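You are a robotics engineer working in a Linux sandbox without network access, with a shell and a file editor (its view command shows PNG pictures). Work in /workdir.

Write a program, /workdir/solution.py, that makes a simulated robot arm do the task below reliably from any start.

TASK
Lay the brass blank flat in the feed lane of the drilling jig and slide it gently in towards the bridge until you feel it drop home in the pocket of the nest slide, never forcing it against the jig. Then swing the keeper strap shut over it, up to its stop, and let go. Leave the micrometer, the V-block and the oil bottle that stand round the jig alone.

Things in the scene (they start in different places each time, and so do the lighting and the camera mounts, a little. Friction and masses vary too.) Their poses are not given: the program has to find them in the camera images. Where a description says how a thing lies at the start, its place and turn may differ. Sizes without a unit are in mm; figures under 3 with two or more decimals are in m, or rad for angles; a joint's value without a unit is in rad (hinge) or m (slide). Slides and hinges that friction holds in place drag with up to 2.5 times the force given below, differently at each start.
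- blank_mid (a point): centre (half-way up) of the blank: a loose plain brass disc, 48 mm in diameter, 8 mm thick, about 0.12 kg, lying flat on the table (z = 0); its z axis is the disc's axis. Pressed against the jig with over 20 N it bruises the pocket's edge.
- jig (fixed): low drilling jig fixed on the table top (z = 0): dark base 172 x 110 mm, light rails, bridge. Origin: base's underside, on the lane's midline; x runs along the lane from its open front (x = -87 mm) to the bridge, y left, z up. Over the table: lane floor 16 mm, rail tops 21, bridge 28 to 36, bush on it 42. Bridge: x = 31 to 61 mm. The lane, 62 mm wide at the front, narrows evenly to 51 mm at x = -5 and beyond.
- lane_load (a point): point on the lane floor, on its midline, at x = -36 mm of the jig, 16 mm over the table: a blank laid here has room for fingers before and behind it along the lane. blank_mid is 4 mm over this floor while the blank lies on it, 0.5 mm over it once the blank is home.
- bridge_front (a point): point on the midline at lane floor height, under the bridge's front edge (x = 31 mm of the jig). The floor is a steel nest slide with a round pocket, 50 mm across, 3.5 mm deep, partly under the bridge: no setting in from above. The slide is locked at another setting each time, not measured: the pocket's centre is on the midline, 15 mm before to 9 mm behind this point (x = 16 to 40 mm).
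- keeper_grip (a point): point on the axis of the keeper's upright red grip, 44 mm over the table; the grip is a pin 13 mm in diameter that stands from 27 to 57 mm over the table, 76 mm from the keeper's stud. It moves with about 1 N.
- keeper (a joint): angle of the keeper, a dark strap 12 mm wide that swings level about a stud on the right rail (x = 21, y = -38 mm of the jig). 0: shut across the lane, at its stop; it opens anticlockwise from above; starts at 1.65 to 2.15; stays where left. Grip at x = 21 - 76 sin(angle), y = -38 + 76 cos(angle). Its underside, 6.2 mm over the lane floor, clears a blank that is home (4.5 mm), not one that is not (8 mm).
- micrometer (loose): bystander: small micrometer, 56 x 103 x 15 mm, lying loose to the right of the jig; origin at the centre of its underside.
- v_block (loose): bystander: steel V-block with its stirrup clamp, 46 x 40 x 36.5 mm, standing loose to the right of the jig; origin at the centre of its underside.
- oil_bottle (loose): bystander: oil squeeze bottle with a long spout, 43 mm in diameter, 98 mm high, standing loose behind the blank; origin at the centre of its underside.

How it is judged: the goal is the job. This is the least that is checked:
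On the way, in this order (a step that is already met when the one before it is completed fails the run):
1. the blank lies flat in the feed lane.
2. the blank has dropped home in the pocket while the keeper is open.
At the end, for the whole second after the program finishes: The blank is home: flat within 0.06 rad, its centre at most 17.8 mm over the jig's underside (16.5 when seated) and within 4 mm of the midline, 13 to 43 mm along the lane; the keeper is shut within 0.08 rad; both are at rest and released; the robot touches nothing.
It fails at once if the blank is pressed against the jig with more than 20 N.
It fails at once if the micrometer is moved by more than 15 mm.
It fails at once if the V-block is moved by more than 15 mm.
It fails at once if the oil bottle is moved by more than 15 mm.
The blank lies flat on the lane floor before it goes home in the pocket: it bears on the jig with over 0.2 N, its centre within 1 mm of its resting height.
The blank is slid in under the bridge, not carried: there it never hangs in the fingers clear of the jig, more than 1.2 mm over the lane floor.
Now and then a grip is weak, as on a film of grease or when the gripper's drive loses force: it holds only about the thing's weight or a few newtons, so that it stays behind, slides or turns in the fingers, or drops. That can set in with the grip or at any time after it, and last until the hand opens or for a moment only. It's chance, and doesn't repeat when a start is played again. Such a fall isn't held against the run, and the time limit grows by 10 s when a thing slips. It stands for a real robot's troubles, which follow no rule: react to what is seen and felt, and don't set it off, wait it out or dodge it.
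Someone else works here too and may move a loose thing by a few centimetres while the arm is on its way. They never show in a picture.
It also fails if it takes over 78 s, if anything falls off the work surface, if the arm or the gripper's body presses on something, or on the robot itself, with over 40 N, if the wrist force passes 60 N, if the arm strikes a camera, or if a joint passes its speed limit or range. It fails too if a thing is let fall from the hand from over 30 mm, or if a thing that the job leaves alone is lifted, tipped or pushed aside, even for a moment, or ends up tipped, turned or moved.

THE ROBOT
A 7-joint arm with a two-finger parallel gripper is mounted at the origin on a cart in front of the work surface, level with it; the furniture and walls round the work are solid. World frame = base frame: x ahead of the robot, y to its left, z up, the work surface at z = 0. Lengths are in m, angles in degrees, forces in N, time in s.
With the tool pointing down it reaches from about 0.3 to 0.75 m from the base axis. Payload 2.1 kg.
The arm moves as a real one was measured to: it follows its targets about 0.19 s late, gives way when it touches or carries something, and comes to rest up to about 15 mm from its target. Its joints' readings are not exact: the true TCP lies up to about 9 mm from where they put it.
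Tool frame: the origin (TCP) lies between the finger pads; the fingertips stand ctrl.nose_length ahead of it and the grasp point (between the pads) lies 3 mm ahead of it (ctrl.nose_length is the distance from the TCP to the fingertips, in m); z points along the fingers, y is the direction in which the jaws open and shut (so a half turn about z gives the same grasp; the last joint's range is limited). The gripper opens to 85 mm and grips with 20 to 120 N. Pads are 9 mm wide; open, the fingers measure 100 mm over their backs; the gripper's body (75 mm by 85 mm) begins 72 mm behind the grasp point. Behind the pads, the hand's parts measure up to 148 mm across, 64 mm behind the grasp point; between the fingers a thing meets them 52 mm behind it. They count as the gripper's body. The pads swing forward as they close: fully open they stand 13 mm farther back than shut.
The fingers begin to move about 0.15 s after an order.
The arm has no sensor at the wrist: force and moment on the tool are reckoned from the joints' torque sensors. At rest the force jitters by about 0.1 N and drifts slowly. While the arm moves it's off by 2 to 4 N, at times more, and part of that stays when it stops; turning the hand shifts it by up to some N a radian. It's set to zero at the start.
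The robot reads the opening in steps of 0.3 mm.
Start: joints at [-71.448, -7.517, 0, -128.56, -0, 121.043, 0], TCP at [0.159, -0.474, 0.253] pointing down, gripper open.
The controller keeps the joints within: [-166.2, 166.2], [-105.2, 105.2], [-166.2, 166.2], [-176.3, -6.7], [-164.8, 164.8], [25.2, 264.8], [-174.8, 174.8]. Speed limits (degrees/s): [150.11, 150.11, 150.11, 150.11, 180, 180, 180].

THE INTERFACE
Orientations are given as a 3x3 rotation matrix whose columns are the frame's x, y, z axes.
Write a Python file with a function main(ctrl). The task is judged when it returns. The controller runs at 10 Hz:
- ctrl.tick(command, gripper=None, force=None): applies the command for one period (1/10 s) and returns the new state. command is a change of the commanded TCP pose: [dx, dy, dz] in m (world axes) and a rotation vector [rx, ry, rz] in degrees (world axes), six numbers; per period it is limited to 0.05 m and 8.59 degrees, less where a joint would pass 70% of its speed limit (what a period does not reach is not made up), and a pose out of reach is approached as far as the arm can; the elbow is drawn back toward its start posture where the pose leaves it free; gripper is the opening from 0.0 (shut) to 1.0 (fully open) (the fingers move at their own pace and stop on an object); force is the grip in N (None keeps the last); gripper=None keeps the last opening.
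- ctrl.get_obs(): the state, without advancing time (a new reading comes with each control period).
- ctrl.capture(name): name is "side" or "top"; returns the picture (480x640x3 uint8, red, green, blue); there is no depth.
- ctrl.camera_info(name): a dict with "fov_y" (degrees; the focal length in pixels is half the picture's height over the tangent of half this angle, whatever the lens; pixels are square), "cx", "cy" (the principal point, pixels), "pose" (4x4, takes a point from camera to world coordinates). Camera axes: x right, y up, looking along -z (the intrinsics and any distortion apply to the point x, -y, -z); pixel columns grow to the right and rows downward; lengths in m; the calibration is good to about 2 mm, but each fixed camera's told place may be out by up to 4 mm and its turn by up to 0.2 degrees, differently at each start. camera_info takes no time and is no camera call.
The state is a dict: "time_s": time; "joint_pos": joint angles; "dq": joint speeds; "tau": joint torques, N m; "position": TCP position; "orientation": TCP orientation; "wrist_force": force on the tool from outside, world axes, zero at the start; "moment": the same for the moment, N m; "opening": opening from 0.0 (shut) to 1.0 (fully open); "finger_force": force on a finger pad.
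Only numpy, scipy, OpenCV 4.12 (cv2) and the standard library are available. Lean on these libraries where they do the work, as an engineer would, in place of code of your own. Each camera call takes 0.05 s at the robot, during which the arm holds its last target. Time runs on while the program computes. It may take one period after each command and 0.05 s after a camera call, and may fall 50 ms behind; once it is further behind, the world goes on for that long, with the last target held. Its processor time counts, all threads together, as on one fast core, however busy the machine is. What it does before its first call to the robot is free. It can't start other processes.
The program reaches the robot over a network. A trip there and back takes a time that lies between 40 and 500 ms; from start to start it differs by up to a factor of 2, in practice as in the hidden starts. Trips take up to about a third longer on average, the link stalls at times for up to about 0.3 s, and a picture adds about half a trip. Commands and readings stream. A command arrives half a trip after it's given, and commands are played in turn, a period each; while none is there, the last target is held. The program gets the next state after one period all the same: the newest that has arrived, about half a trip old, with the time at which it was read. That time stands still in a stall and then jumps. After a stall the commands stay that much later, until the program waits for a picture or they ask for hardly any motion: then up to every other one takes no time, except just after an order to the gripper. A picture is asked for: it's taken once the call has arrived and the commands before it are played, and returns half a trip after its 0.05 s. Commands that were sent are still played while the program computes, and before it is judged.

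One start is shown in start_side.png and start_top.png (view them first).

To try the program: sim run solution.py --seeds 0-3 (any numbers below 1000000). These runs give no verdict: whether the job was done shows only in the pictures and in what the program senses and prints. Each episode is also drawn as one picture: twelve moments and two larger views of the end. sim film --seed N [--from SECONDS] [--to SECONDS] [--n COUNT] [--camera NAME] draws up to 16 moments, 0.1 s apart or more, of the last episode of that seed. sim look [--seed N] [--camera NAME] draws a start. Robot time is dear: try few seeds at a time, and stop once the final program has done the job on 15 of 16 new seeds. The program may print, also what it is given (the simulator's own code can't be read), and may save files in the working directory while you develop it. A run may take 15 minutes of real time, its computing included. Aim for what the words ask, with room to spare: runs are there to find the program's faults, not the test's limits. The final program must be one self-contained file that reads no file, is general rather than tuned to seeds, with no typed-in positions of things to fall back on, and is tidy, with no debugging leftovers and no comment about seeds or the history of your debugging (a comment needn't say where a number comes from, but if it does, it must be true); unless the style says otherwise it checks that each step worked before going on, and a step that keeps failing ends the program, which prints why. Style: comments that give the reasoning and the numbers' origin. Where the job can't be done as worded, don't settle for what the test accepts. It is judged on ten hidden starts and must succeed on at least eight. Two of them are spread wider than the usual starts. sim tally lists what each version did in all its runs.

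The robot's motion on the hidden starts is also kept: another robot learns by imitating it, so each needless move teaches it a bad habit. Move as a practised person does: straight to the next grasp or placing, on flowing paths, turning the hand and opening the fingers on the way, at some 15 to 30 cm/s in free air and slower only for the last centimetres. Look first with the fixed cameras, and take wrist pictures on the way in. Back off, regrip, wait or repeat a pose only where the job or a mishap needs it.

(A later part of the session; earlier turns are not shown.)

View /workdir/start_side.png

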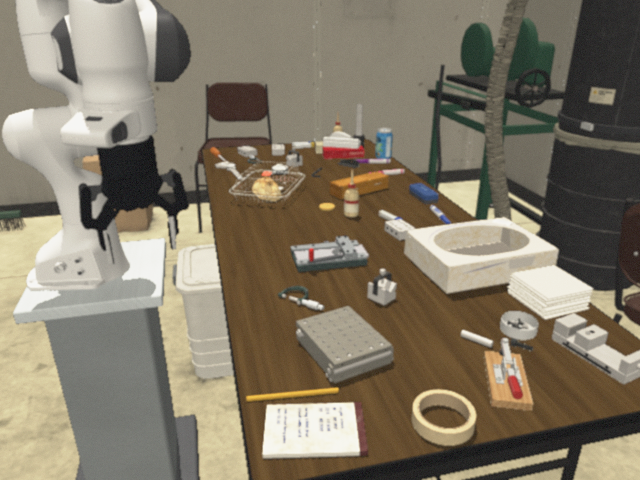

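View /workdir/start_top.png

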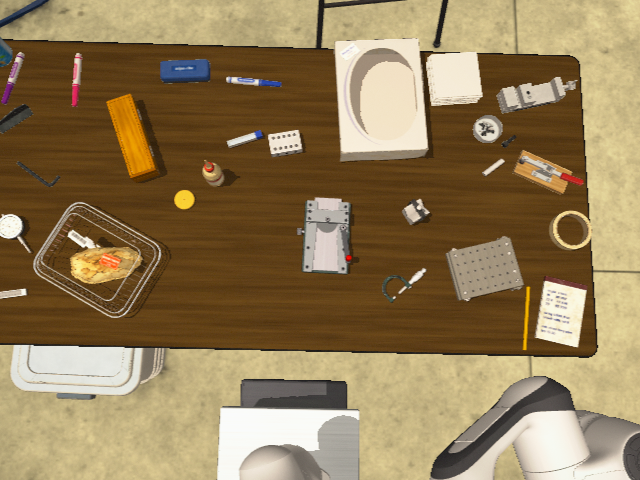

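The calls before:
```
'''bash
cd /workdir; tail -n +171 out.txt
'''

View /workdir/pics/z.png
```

```text
creep0 18.80 [571.3 174.8  68.0] [ 4.6 -2.6 -1.0] [-0.3 -1.0 -0.4] [-6.3 -2.0 -1.6] 1.00
creep0 18.90 [570.3 174.8  68.0] [ 5.5 -2.4 -1.0] [-0.3 -1.0 -0.3] [-5.6 -2.5 -1.5] 1.00
creep0 19.00 [569.3 174.8  68.0] [ 6.4 -2.1 -1.0] [-0.3 -1.0 -0.3] [-5.6 -3.0 -1.5] 1.00
creep0 19.10 [568.3 174.8  68.0] [ 7.0 -1.9 -1.2] [-0.3 -0.9 -0.3] [-4.8 -2.6 -1.0] 1.00
creep0 19.20 [567.3 174.8  68.0] [ 7.3 -1.8 -1.7] [-0.3 -0.9 -0.3] [-5.3 -1.7 -1.0] 1.00
creep0 19.30 [566.3 174.8  68.0] [ 7.4 -1.7 -2.4] [-0.3 -0.8 -0.2] [-5.3 -1.7 -1.3] 1.00
creep0 19.40 [565.3 174.8  68.0] [ 7.5 -1.7 -3.0] [-0.4 -0.7 -0.2] [-5.7 -2.5 -1.6] 1.00
creep0 19.49 [564.3 174.8  68.0] [ 7.8 -1.7 -3.5] [-0.4 -0.6 -0.2] [-4.7 -1.9 -0.9] 1.00
creep0 19.60 [563.3 174.8  68.0] [ 7.8 -1.6 -4.2] [-0.4 -0.5 -0.2] [-3.8 -0.9 -0.3] 1.00
hold 19.70 [563.3 174.8  68.0] [ 7.0 -1.6 -4.8] [-0.4 -0.4 -0.1] [-4.3 -1.3  0.7] 1.00
hold 19.80 [563.3 174.8  68.0] [ 6.2 -1.6 -5.4] [-0.5 -0.4 -0.1] [-4.2 -1.3  0.6] 1.00
hold 19.89 [563.3 174.8  68.0] [ 5.5 -1.6 -5.9] [-0.5 -0.3 -0.1] [-4.6 -1.3  0.1] 1.00
hold 19.99 [563.3 174.8  68.0] [ 5.0 -1.4 -6.1] [-0.5 -0.3 -0.1] [-4.4 -1.4  0.8] 1.00
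hold 20.10 [563.3 174.8  68.0] [ 5.0 -1.5 -6.2] [-0.5 -0.2 -0.1] [-4.5 -1.1  0.7] 1.00
creep1 20.20 [563.3 175.8  68.0] [ 5.0 -2.5 -6.2] [-0.5 -0.2 -0.1] [-4.4 -1.2  0.7] 1.00
creep1 20.30 [563.3 176.8  68.0] [ 5.0 -3.5 -6.2] [-0.5 -0.2 -0.1] [-4.5 -1.2  0.7] 1.00
creep1 20.40 [563.3 177.8  68.0] [ 4.9 -4.4 -6.2] [-0.5 -0.2 -0.1] [-4.5 -1.4  0.7] 1.00
creep1 20.50 [563.3 178.8  68.0] [ 4.8 -5.0 -6.2] [-0.5 -0.2 -0.0] [-3.8 -1.6  0.1] 1.00
creep1 20.60 [563.3 179.8  68.0] [ 4.6 -5.3 -6.2] [-0.5 -0.2  0.0] [-3.7 -1.6  0.2] 1.00
creep1 20.69 [563.3 180.8  68.0] [ 4.3 -5.4 -6.2] [-0.5 -0.2  0.1] [-3.8 -2.0 -0.6] 1.00
creep1 20.79 [563.3 181.8  68.0] [ 4.0 -5.4 -6.2] [-0.5 -0.2  0.2] [-4.2 -1.7  0.2] 1.00
creep1 20.90 [563.3 182.8  68.0] [ 3.7 -5.4 -6.2] [-0.4 -0.2  0.3] [-5.2 -2.4 -0.5] 1.00
creep1 20.99 [563.3 183.8  68.0] [ 3.5 -5.6 -6.2] [-0.4 -0.2  0.3] [-5.2 -2.5 -0.2] 1.00
creep1 21.10 [563.3 184.8  68.0] [ 3.2 -5.7 -6.2] [-0.4 -0.2  0.4] [-5.3 -2.5 -0.3] 1.00
creep1 21.19 [563.3 185.8  68.0] [ 3.0 -6.0 -6.2] [-0.4 -0.2  0.5] [-5.3 -2.5  0.2] 1.00
creep1 21.30 [563.3 186.8  68.0] [ 2.7 -6.1 -6.2] [-0.4 -0.2  0.5] [-6.0 -1.8 -0.0] 1.00
creep1 21.40 [563.3 187.8  68.0] [ 2.4 -6.2 -6.2] [-0.4 -0.2  0.6] [-5.2 -2.1  0.7] 1.00
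creep1 21.49 [563.3 188.8  68.0] [ 2.1 -6.5 -6.2] [-0.4 -0.2  0.7] [-5.6 -1.4 -0.5] 1.00
creep1 21.60 [563.3 189.8  68.0] [ 1.9 -6.6 -6.1] [-0.4 -0.2  0.8] [-4.8 -2.1 -1.1] 1.00
hold 21.70 [563.3 189.8  68.0] [ 1.6 -5.7 -6.2] [-0.4 -0.2  0.8] [-5.1 -2.1 -1.5] 1.00
hold 21.80 [563.3 189.8  68.0] [ 1.3 -4.9 -6.2] [-0.4 -0.2  0.9] [-4.5 -1.4 -1.0] 1.00
hold 21.90 [563.3 189.8  68.0] [ 1.1 -4.1 -6.2] [-0.4 -0.2  0.9] [-4.7 -2.1 -0.6] 1.00
hold 22.00 [563.3 189.8  68.0] [ 0.9 -3.6 -6.2] [-0.4 -0.2  0.9] [-5.2 -1.9 -0.5] 1.00
hold 22.10 [563.3 189.8  68.0] [ 0.8 -3.5 -6.2] [-0.4 -0.2  0.9] [-5.3 -1.9 -0.4] 1.00
creep1 22.20 [563.3 188.8  68.0] [ 0.9 -2.5 -6.2] [-0.4 -0.2  0.9] [-5.2 -1.9 -0.6] 1.00
creep1 22.29 [563.3 187.8  68.0] [ 0.8 -1.5 -6.2] [-0.4 -0.2  0.9] [-5.3 -1.9 -0.6] 1.00
creep1 22.40 [563.3 186.8  68.0] [ 0.9 -0.5 -6.2] [-0.4 -0.2  0.9] [-5.3 -1.8 -0.5] 1.00
creep1 22.50 [563.3 185.8  68.0] [ 0.8  0.5 -6.2] [-0.4 -0.2  0.9] [-5.1 -1.7 -0.6] 1.00
creep1 22.60 [563.3 184.8  68.0] [ 0.9  1.3 -6.2] [-0.4 -0.2  0.8] [-5.3 -1.8 -0.6] 1.00
creep1 22.70 [563.3 183.8  68.0] [ 1.1  1.8 -6.2] [-0.4 -0.2  0.8] [-5.0 -1.9 -1.4] 1.00
creep1 22.80 [563.3 182.8  68.0] [ 1.4  1.9 -6.2] [-0.4 -0.2  0.7] [-4.7 -0.8 -1.0] 1.00
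creep1 22.90 [563.3 181.8  68.0] [ 1.6  2.1 -6.2] [-0.4 -0.2  0.6] [-5.1 -0.4 -0.5] 1.00
creep1 23.00 [563.3 180.8  68.0] [ 1.9  2.3 -6.2] [-0.5 -0.2  0.6] [-5.3 -1.8  0.2] 1.00
creep1 23.10 [563.3 179.8  68.0] [ 2.1  2.6 -6.2] [-0.5 -0.3  0.5] [-5.3 -2.2 -0.0] 1.00
creep1 23.20 [563.3 178.8  68.0] [ 2.4  2.8 -6.1] [-0.5 -0.3  0.5] [-6.4 -1.2 -0.8] 1.00
creep1 23.30 [563.3 177.8  68.0] [ 2.6  3.1 -6.2] [-0.5 -0.3  0.4] [-6.0 -0.8 -0.5] 1.00
creep1 23.40 [563.3 176.8  68.0] [ 2.8  3.4 -6.2] [-0.6 -0.3  0.3] [-6.0 -1.0 -0.8] 1.00
creep1 23.50 [563.3 175.8  68.0] [ 3.1  3.6 -6.2] [-0.6 -0.3  0.3] [-6.1 -0.7 -0.4] 1.00
creep1 23.60 [563.3 174.8  68.0] [ 3.3  3.9 -6.2] [-0.6 -0.3  0.2] [-5.4 -1.7 -1.0] 1.00
hold 23.70 [563.3 174.8  68.0] [ 3.5  3.2 -6.2] [-0.6 -0.3  0.1] [-6.4 -2.0 -0.1] 1.00
hold 23.80 [563.3 174.8  68.0] [ 3.8  2.4 -6.2] [-0.7 -0.3  0.1] [-6.2 -1.9 -0.9] 1.00
hold 23.90 [563.3 174.8  68.0] [ 4.0  1.8 -6.2] [-0.7 -0.3  0.0] [-6.0 -1.7 -1.4] 1.00
hold 23.99 [563.3 174.8  68.0] [ 4.1  1.4 -6.2] [-0.7 -0.3 -0.0] [-6.1 -1.4 -1.8] 1.00
hold 24.06 [563.3 174.8  68.0] [ 4.1  1.3 -6.2] [-0.7 -0.3 -0.0] [-5.8 -1.5 -2.0] 1.00
creep2 24.06 [563.3 174.8  69.0] [ 4.1  1.3 -7.2] [-0.7 -0.3 -0.0] [-5.8 -1.5 -2.0] 1.00
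creep2 24.06 [563.3 174.8  70.0] [ 4.1  1.3 -8.2] [-0.7 -0.3 -0.0] [-5.8 -1.5 -2.0] 1.00
creep2 24.39 [563.3 174.8  71.0] [ 4.1  1.3 -9.2] [-0.7 -0.3 -0.0] [-5.7 -1.6 -1.7] 1.00
creep2 24.50 [563.3 174.8  72.0] [  4.1   1.3 -10.2] [-0.7 -0.3 -0.0] [-5.8 -1.7 -1.8] 1.00
creep2 24.59 [563.3 174.8  73.0] [  4.1   1.4 -11.1] [-0.7 -0.3 -0.0] [-5.7 -1.5 -1.6] 1.00
creep2 24.70 [563.3 174.8  74.0] [  4.3   1.4 -11.8] [-0.7 -0.3 -0.0] [-6.5 -1.3 -1.7] 1.00
creep2 24.80 [563.3 174.8  75.0] [  4.6   1.5 -12.0] [-0.7 -0.4 -0.0] [-6.7 -0.7 -1.4] 1.00
creep2 24.89 [563.3 174.8  76.0] [  5.0   1.6 -12.2] [-0.6 -0.5 -0.0] [-7.2 -1.5 -2.0] 1.00
creep2 25.00 [563.3 174.8  77.0] [  5.5   1.8 -12.0] [-0.6 -0.6 -0.0] [-5.9 -2.2 -1.9] 1.00
creep2 25.10 [563.3 174.8  78.0] [  6.0   1.9 -11.9] [-0.6 -0.7 -0.0] [-6.3 -2.0 -2.3] 1.00
creep2 25.19 [563.3 174.8  79.0] [  6.3   2.0 -12.0] [-0.5 -0.8 -0.0] [-5.9 -1.7 -2.9] 1.00
creep2 25.30 [563.3 174.8  80.0] [  6.7   2.1 -12.0] [-0.5 -0.9 -0.0] [-6.6 -1.8 -2.2] 1.00
creep2 25.40 [563.3 174.8  81.0] [  6.8   2.2 -12.1] [-0.5 -0.9 -0.0] [-5.3 -2.3 -2.0] 1.00
creep2 25.49 [563.3 174.8  82.0] [  6.8   2.2 -12.3] [-0.5 -0.9 -0.0] [-5.6 -2.0 -1.3] 1.00
creep2 25.60 [563.3 174.8  83.0] [  6.8   2.1 -12.2] [-0.5 -0.9 -0.0] [-5.4 -2.3 -1.4] 1.00
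hold 25.70 [563.3 174.8  83.0] [  6.7   2.1 -11.1] [-0.5 -0.9 -0.0] [-5.6 -2.5 -0.5] 1.00
hold 25.79 [563.3 174.8  83.0] [  6.7   2.1 -10.2] [-0.5 -0.9 -0.0] [-5.8 -2.1 -0.1] 1.00
hold 25.89 [563.3 174.8  83.0] [ 6.7  2.1 -9.2] [-0.5 -0.9 -0.0] [-6.1 -2.0 -0.6] 1.00
hold 25.99 [563.3 174.8  83.0] [ 6.7  2.1 -8.2] [-0.5 -0.9 -0.0] [-5.7 -2.3  0.3] 1.00
hold 26.09 [563.3 174.8  83.0] [ 6.7  2.1 -7.5] [-0.5 -0.9 -0.0] [-5.3 -2.2  0.2] 1.00
creep2 26.19 [563.3 174.8  82.0] [ 6.7  2.1 -6.3] [-0.5 -0.9 -0.0] [-5.4 -2.3  0.0] 1.00
creep2 26.30 [563.3 174.8  81.0] [ 6.7  2.1 -5.3] [-0.5 -0.9 -0.0] [-5.4 -2.4 -0.3] 1.00
creep2 26.40 [563.3 174.8  80.0] [ 6.6  2.1 -4.3] [-0.5 -0.9 -0.0] [-5.7 -2.4 -0.2] 1.00
creep2 26.50 [563.3 174.8  79.0] [ 6.4  2.0 -3.5] [-0.5 -0.9 -0.0] [-5.9 -2.6  0.2] 1.00
creep2 26.60 [563.3 174.8  78.0] [ 5.9  1.8 -2.9] [-0.5 -0.8 -0.0] [-5.9 -3.0 -0.4] 1.00
creep2 26.70 [563.3 174.8  77.0] [ 5.4  1.6 -2.4] [-0.6 -0.8 -0.0] [-6.0 -2.5 -0.6] 1.00
creep2 26.80 [563.3 174.8  76.0] [ 4.8  1.5 -1.8] [-0.6 -0.7 -0.0] [-5.0 -3.1 -0.4] 1.00
creep2 26.90 [563.3 174.8  75.0] [ 4.3  1.3 -1.2] [-0.6 -0.6 -0.0] [-5.5 -3.4 -0.4] 1.00
creep2 26.92 [563.3 174.8  74.0] [ 4.1  1.3 -0.3] [-0.6 -0.6 -0.0] [-5.4 -3.3 -0.6] 1.00
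creep2 26.92 [563.3 174.8  73.0] [4.1 1.3 0.7] [-0.6 -0.6 -0.0] [-5.4 -3.3 -0.6] 1.00
creep2 27.20 [563.3 174.8  72.0] [2.7 0.8 0.5] [-0.7 -0.5 -0.0] [-4.7 -1.9 -0.6] 1.00
creep2 27.30 [563.3 174.8  71.0] [2.4 0.7 1.3] [-0.7 -0.4 -0.0] [-4.0 -1.8 -1.2] 1.00
creep2 27.40 [563.3 174.8  70.0] [2.2 0.7 2.1] [-0.7 -0.4 -0.0] [-3.7 -1.7 -0.8] 1.00
creep2 27.49 [563.3 174.8  69.0] [1.8 0.5 2.8] [-0.7 -0.4 -0.0] [-4.0 -1.5 -0.4] 1.00
creep2 27.59 [563.3 174.8  68.0] [1.3 0.4 3.4] [-0.7 -0.3 -0.0] [-4.6 -1.1  0.1] 1.00
hold 27.70 [563.3 174.8  68.0] [0.7 0.2 3.0] [-0.7 -0.2 -0.0] [-4.8 -1.3 -0.5] 1.00
hold 27.80 [563.3 174.8  68.0] [0.2 0.0 2.5] [-0.7 -0.2 -0.0] [-5.6 -2.0 -0.2] 1.00
hold 27.90 [563.3 174.8  68.0] [-0.3 -0.2  2.1] [-0.8 -0.1 -0.0] [-5.5 -1.1 -0.2] 1.00
hold 28.00 [563.3 174.8  68.0] [-0.8 -0.3  1.6] [-0.8 -0.1 -0.0] [-6.2 -1.6 -0.1] 1.00
hold 28.10 [563.3 174.8  68.0] [-1.0 -0.4  1.1] [-0.8 -0.0 -0.0] [-5.5 -1.6  0.2] 1.00
tojig 28.20 [562.8 172.7  68.1] [-0.7  1.6  0.8] [-0.8  0.0  0.5] [-5.8 -1.4 -0.3] 1.00
tojig 28.29 [561.5 166.9  68.2] [0.6 7.5 0.6] [-0.8  0.0  2.1] [-5.8 -1.4 -0.1] 1.00
tojig 28.40 [559.4 157.6  68.4] [ 2.7 16.8  0.3] [-0.8  0.0  4.5] [-5.7 -1.4  0.0] 1.00
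tojig 28.42 [556.7 145.3  68.7] [ 5.4 29.0  0.0] [-0.8  0.1  7.7] [-5.9 -1.3  0.0] 1.00
tojig 28.42 [553.4 130.5  69.1] [ 8.8 43.9 -0.3] [-0.8  0.1 11.6] [-5.9 -1.3  0.0] 1.00
tojig 28.69 [549.6 113.5  69.5] [11.6 52.1 -3.3] [-0.7  0.5 14.2] [-4.8  0.5 -1.1] 0.58
tojig 28.79 [545.4  94.8  70.0] [15.2 64.0 -5.5] [-0.8  0.8 18.2] [-5.9 -0.4 -0.4] 0.56
tojig 28.90 [540.9  74.9  70.5] [19.5 79.0 -7.1] [-0.7  1.0 22.1] [-5.4 -0.9  0.5] 0.56
tojig 28.99 [536.3  54.1  71.0] [23.3 93.1 -8.7] [-0.7  1.0 25.4] [-4.8  0.2 -1.0] 0.56
tojig 29.10 [531.5  32.9  71.5] [ 26.0 100.7 -10.1] [-0.7  1.1 27.3] [-4.7 -1.3 -0.4] 0.56
tojig 29.19 [526.8  11.7  72.0] [ 28.3 106.3 -10.8] [-0.7  1.2 29.0] [-4.2  0.5 -0.6] 0.56
tojig 29.29 [522.1  -9.1  72.5] [ 29.6 107.4 -10.8] [-0.7  1.3 29.8] [-5.1 -0.0 -1.0] 0.56
tojig 29.40 [517.7 -29.1  73.0] [ 29.5 104.4 -10.3] [-0.7  1.3 29.5] [-3.7  0.5 -1.5] 0.56
tojig 29.50 [513.5 -47.7  73.5] [ 28.8 101.5  -9.8] [-0.7  1.3 29.1] [-4.7  0.5 -0.2] 0.56
tojig 29.59 [509.7 -64.7  73.9] [27.8 98.6 -9.4] [-0.6  1.4 28.5] [-4.0  0.4 -1.8] 0.56
tojig 29.70 [506.4 -79.5  74.3] [25.3 90.2 -8.8] [-0.6  1.4 26.4] [-2.1  0.4 -1.7] 0.56
tojig 29.80 [503.6 -91.8  74.6] [22.6 81.5 -8.4] [-0.6  1.4 24.2] [-1.9  1.5 -0.8] 0.56
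tojig 29.89 [ 501.6 -101.1   74.8] [19.9 72.3 -8.0] [-0.6  1.4 21.9] [-3.4  2.5 -1.6] 0.56
tojig 29.99 [ 500.2 -107.0   74.9] [16.3 59.2 -7.4] [-0.6  1.4 18.4] [-1.4  1.5 -0.9] 0.56
tojig 30.09 [ 499.8 -109.0   75.0] [12.2 44.1 -6.9] [-0.6  1.4 14.4] [-1.7  1.3 -0.5] 0.56
hold 30.15 [ 499.8 -109.0   75.0] [ 9.8 35.0 -6.6] [-0.6  1.4 12.0] [-0.8  1.6 -0.6] 0.56
hold 30.15 [ 499.8 -109.0   75.0] [ 9.8 35.0 -6.6] [-0.6  1.4 12.0] [-0.8  1.6 -0.6] 0.56
hold 30.40 [ 499.8 -109.0   75.0] [ 2.2  6.2 -5.6] [-0.6  1.4  4.2] [-0.1  0.7 -0.8] 0.56
hold 30.49 [ 499.8 -109.0   75.0] [ 0.6  0.5 -5.5] [-0.6  1.4  2.6] [ 0.4  1.5 -0.2] 0.56
hold 30.60 [ 499.8 -109.0   75.0] [-0.4 -3.3 -5.4] [-0.5  1.4  1.5] [ 0.3  1.2 -0.1] 0.56
hold 30.70 [ 499.8 -109.0   75.0] [-0.6 -4.2 -5.4] [-0.5  1.4  1.1] [-0.0  1.3 -0.1] 0.56
hold 30.80 [ 499.8 -109.0   75.0] [-0.5 -3.4 -5.5] [-0.5  1.4  0.9] [-0.2  0.9  0.2] 0.56
hold 30.90 [ 499.8 -109.0   75.0] [-0.3 -2.3 -5.7] [-0.4  1.4  0.8] [-0.5  0.2  1.0] 0.56
hold 31.65 [ 499.8 -109.0   75.0] [ 0.2 -0.8 -5.8] [0.1 1.2 0.5] [-0.2 -0.6  0.0] 0.56
hold 31.75 [ 499.8 -109.0   75.0] [ 0.2 -0.7 -5.8] [0.1 1.2 0.5] [-0.2 -0.5 -0.0] 0.56
hold 31.85 [ 499.8 -109.0   75.0] [ 0.3 -0.5 -5.8] [0.2 1.2 0.5] [ 0.3 -0.5  0.0] 0.51
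hold 31.95 [ 499.8 -109.0   75.0] [ 0.3 -0.1 -5.9] [0.2 1.2 0.5] [ 0.3 -0.6 -0.1] 0.33
hold 32.04 [ 499.8 -109.0   75.0] [ 0.4  0.1 -5.9] [0.3 1.2 0.4] [ 0.4 -0.3  0.1] 0.17
hold 32.14 [ 499.8 -109.0   75.0] [ 0.4  0.3 -6.0] [0.4 1.2 0.4] [ 0.3 -0.7  0.1] 0.01
hold 32.25 [ 499.8 -109.0   75.0] [ 0.5  0.4 -6.0] [0.4 1.2 0.3] [ 0.1 -0.6  0.0] 0.00
hold 32.35 [ 499.8 -109.0   75.0] [ 0.5  0.4 -6.0] [0.5 1.2 0.3] [-0.2 -0.3  0.2] 0.00
touch 32.88 [ 499.8 -109.0   73.5] [ 0.5  0.4 -4.4] [0.5 1.1 0.3] [-0.4 -0.5  0.5] 0.00
touch 32.98 [ 499.8 -109.0   72.0] [ 0.5  0.4 -2.9] [0.5 1.1 0.3] [-0.5 -0.6  0.7] 0.00
touch 33.08 [ 499.8 -109.0   70.5] [ 0.5  0.6 -1.5] [0.5 1.1 0.3] [-0.3 -0.5  0.9] 0.00
touch 33.18 [ 499.8 -109.0   69.0] [ 0.3  0.8 -0.4] [0.5 1.1 0.3] [ 0.0 -0.3  1.1] 0.00
touch 33.28 [ 499.8 -109.0   67.5] [-0.1  1.0  0.4] [0.5 1.1 0.3] [ 0.1 -0.1  0.3] 0.00
touch 33.38 [ 499.8 -109.0   66.0] [-0.6  1.1  1.3] [0.5 1.0 0.3] [0.7 0.5 0.9] 0.00
touch 33.48 [ 499.8 -109.0   64.5] [-1.1  1.2  2.1] [0.5 1.0 0.3] [0.2 0.6 0.5] 0.00
touch 33.58 [ 499.8 -109.0   63.0] [-1.5  1.3  3.0] [0.6 1.0 0.3] [-0.2  0.4 -0.3] 0.00
touch 33.67 [ 499.8 -109.0   61.5] [-1.9  1.4  3.9] [0.6 0.9 0.3] [ 0.3  0.5 -0.4] 0.00
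touch 33.78 [ 499.8 -109.0   60.0] [-2.3  1.6  4.8] [0.6 0.9 0.3] [ 0.0  0.7 -0.2] 0.00
touch 33.88 [ 499.8 -109.0   58.5] [-2.7  1.7  5.5] [0.6 0.8 0.3] [-0.1  0.1  0.8] 0.00
touch 33.98 [ 499.8 -109.0   57.0] [-2.9  1.8  6.0] [0.6 0.8 0.3] [-0.3 -0.4  0.1] 0.00
touch 34.08 [ 499.8 -109.0   55.5] [-3.1  1.8  6.3] [0.6 0.8 0.3] [-0.6  0.3  0.5] 0.00
touch 34.18 [ 499.8 -109.0   54.0] [-3.1  1.7  6.1] [0.6 0.8 0.3] [-0.2  0.7  0.7] 0.00
touch 34.28 [ 499.8 -109.0   52.5] [-3.1  1.7  6.1] [0.6 0.8 0.3] [-0.2  0.2  0.5] 0.00
touch 34.38 [ 499.8 -109.0   51.0] [-3.2  1.7  6.0] [0.6 0.8 0.3] [ 0.6 -0.4  0.3] 0.00
touch 34.48 [ 499.8 -109.0   49.5] [-3.1  1.7  6.1] [0.5 0.8 0.3] [-0.0 -0.4  0.8] 0.00
touch 34.58 [ 499.8 -109.0   48.0] [-3.1  1.6  6.0] [0.5 0.8 0.3] [0.1 0.2 1.4] 0.00
touch 34.68 [ 499.8 -109.0   46.5] [-3.2  1.6  6.0] [0.5 0.8 0.3] [-0.2  1.2  2.6] 0.00
touch 34.78 [ 499.8 -109.0   45.0] [-3.2  1.6  6.0] [0.5 0.8 0.3] [0.2 0.2 1.4] 0.00
touch 34.88 [ 499.8 -109.0   43.5] [-3.2  1.6  6.0] [0.5 0.8 0.3] [0.0 0.3 0.8] 0.00
touch 34.98 [ 499.8 -109.0   42.0] [-3.2  1.6  6.0] [0.5 0.8 0.3] [0.3 0.6 0.3] 0.00
touch 35.08 [ 499.8 -109.0   40.5] [-3.2  1.5  6.1] [0.5 0.8 0.3] [ 0.3  0.2 -0.3] 0.00
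touch 35.18 [ 499.8 -109.0   39.0] [-3.3  1.5  6.1] [0.5 0.8 0.3] [-0.5  0.7 -0.2] 0.00
touch 35.27 [ 499.8 -109.0   37.5] [-3.3  1.5  6.2] [0.5 0.8 0.3] [-0.8 -0.1 -0.2] 0.00
touch 35.38 [ 499.8 -109.0   36.0] [-3.4  1.5  6.0] [0.5 0.8 0.3] [-0.1 -0.2  0.1] 0.00
touch 35.48 [ 499.8 -109.0   34.5] [-3.4  1.5  6.1] [0.5 0.8 0.3] [-0.4 -0.6 -0.3] 0.00
touch 35.58 [ 499.8 -109.0   33.0] [-3.5  1.5  6.1] [0.5 0.8 0.3] [-0.9 -1.1  0.4] 0.00
touch 35.68 [ 499.8 -109.0   31.5] [-3.5  1.4  6.1] [0.5 0.8 0.3] [-0.2 -0.2  0.0] 0.00
touch 35.77 [ 499.8 -109.0   30.0] [-3.6  1.4  6.2] [0.5 0.8 0.3] [-0.9 -0.6  0.5] 0.00
touch 35.88 [ 499.8 -109.0   28.5] [-3.7  1.5  6.2] [0.5 0.9 0.3] [-2.0 -0.6  0.7] 0.00
touch 35.98 [ 499.8 -109.0   27.0] [-3.7  1.5  6.1] [0.5 0.9 0.3] [-0.9 -0.1  1.9] 0.00
touch 36.08 [ 499.8 -109.0   25.5] [-3.8  1.4  6.1] [0.4 0.9 0.3] [-0.5  0.2  2.0] 0.00
touch 36.18 [ 499.8 -109.0   24.0] [-3.9  1.4  6.1] [0.4 0.9 0.3] [0.8 0.4 1.7] 0.00
touch 36.28 [ 499.8 -109.0   22.5] [-4.0  1.4  6.1] [0.4 0.9 0.3] [0.3 0.8 0.3] 0.00
touch 36.38 [ 499.8 -109.0   21.0] [-4.1  1.4  6.3] [0.4 0.9 0.3] [-0.7  0.0  0.5] 0.00
touch 36.48 [ 499.8 -109.0   19.5] [-4.2  1.4  6.1] [0.4 0.9 0.3] [-0.6  1.1  0.1] 0.00
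touch 36.58 [ 499.8 -109.0   18.0] [-4.2  1.5  6.5] [0.4 0.8 0.3] [-3.9  1.0  8.4] -0.00
touch 36.67 [ 499.8 -109.0   16.5] [-4.1  1.4  8.1] [0.4 0.8 0.3] [-3.3  1.2  5.7] -0.00
touch 36.77 [ 499.8 -109.0   15.0] [-4.1  1.4  9.6] [0.4 0.8 0.3] [-3.4  1.2  6.2] -0.00
touch 36.88 [ 499.8 -109.0   13.5] [-4.1  1.4 11.1] [0.4 0.8 0.3] [-3.1  1.4  6.9] -0.00
touch 36.98 [ 499.8 -109.0   12.0] [-4.2  1.5 12.6] [0.4 0.8 0.3] [-3.0  1.3  6.8] -0.00
touch 37.08 [ 499.8 -109.0   10.5] [-4.2  1.5 14.0] [0.4 0.8 0.3] [-3.2  1.3  7.6] -0.00
touch 37.18 [ 499.8 -109.0    9.0] [-4.2  1.4 15.5] [0.4 0.8 0.3] [-3.6  1.3  9.0] -0.00
hold 37.28 [ 499.8 -109.0    9.0] [-4.2  1.4 15.5] [0.4 0.8 0.3] [-4.1  1.2 10.5] -0.00
hold 37.38 [ 499.8 -109.0    9.0] [-4.2  1.5 15.5] [0.4 0.8 0.3] [-4.4  1.1 11.8] -0.00
hold 37.48 [ 499.8 -109.0    9.0] [-4.2  1.5 15.4] [0.4 0.8 0.3] [-4.4  1.2 12.1] -0.00
hold 37.58 [ 499.8 -109.0    9.0] [-4.2  1.4 15.4] [0.4 0.8 0.3] [-4.5  1.2 12.3] -0.00
hold 37.68 [ 499.8 -109.0    9.0] [-4.2  1.4 15.4] [0.4 0.8 0.3] [-4.6  1.1 12.5] -0.00
hold 37.78 [ 499.8 -109.0    9.0] [-4.2  1.5 15.5] [0.4 0.8 0.3] [-4.6  1.1 12.6] -0.00
hold 37.88 [ 499.8 -109.0    9.0] [-4.2  1.5 15.4] [0.4 0.8 0.3] [-4.7  1.1 12.7] -0.00
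hold 37.98 [ 499.8 -109.0    9.0] [-4.1  1.5 15.5] [0.4 0.8 0.3] [-4.7  1.1 12.9] -0.00
up 38.52 [ 499.8 -109.0    9.8] [-4.2  1.5 14.6] [0.4 0.8 0.3] [-4.7  1.1 13.2] -0.00
up 38.62 [ 499.8 -109.0   12.1] [-4.2  1.5 12.3] [0.4 0.8 0.3] [-4.7  1.0 13.1] -0.00
up 38.73 [ 499.8 -109.0   15.5] [-4.2  1.4  8.9] [0.4 0.8 0.3] [-4.6  1.2 13.2] -0.00
up 38.82 [ 499.8 -109.0   19.6] [-4.2  1.5  4.8] [0.4 0.8 0.3] [-4.6  1.2 13.2] -0.00
up 38.92 [ 499.8 -109.0   24.0] [-4.2  1.5  0.4] [0.4 0.8 0.3] [-4.2  1.1 11.3] -0.00
up 39.02 [ 499.8 -109.0   28.4] [-4.1  1.5 -3.9] [0.4 0.8 0.3] [-3.9  1.2  9.2] -0.00
up 39.12 [ 499.8 -109.0   32.5] [-4.1  1.5 -7.9] [0.4 0.8 0.3] [-3.7  1.5  6.4] -0.00
up 39.23 [ 499.8 -109.0   35.9] [ -4.0   1.5 -11.2] [0.4 0.8 0.3] [-3.5  1.4  3.7] -0.00
up 39.33 [ 499.8 -109.0   38.2] [ -3.9   1.4 -13.3] [0.4 0.8 0.3] [-0.6  0.7  0.3] -0.00
up 39.42 [ 499.8 -109.0   39.0] [ -3.3   1.2 -13.1] [0.3 0.7 0.3] [-0.2  0.3 -0.1] 0.00
hold 39.52 [ 499.8 -109.0   39.0] [ -2.1   0.9 -11.1] [0.3 0.4 0.3] [-0.8  1.4 -0.9] 0.00
hold 39.62 [ 499.8 -109.0   39.0] [-0.9  0.7 -9.0] [0.2 0.2 0.3] [-0.6  1.6  0.2] 0.00
hold 39.73 [ 499.8 -109.0   39.0] [ 0.1  0.5 -7.2] [0.2 0.0 0.3] [-0.7  1.2 -0.5] 0.00
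hold 39.83 [ 499.8 -109.0   39.0] [ 0.5  0.5 -6.7] [ 0.2 -0.0  0.3] [-0.6  1.2 -0.1] 0.00
hold 39.92 [ 499.8 -109.0   39.0] [ 0.5  0.4 -6.6] [ 0.2 -0.1  0.3] [-0.6  1.4 -0.2] 0.00
```

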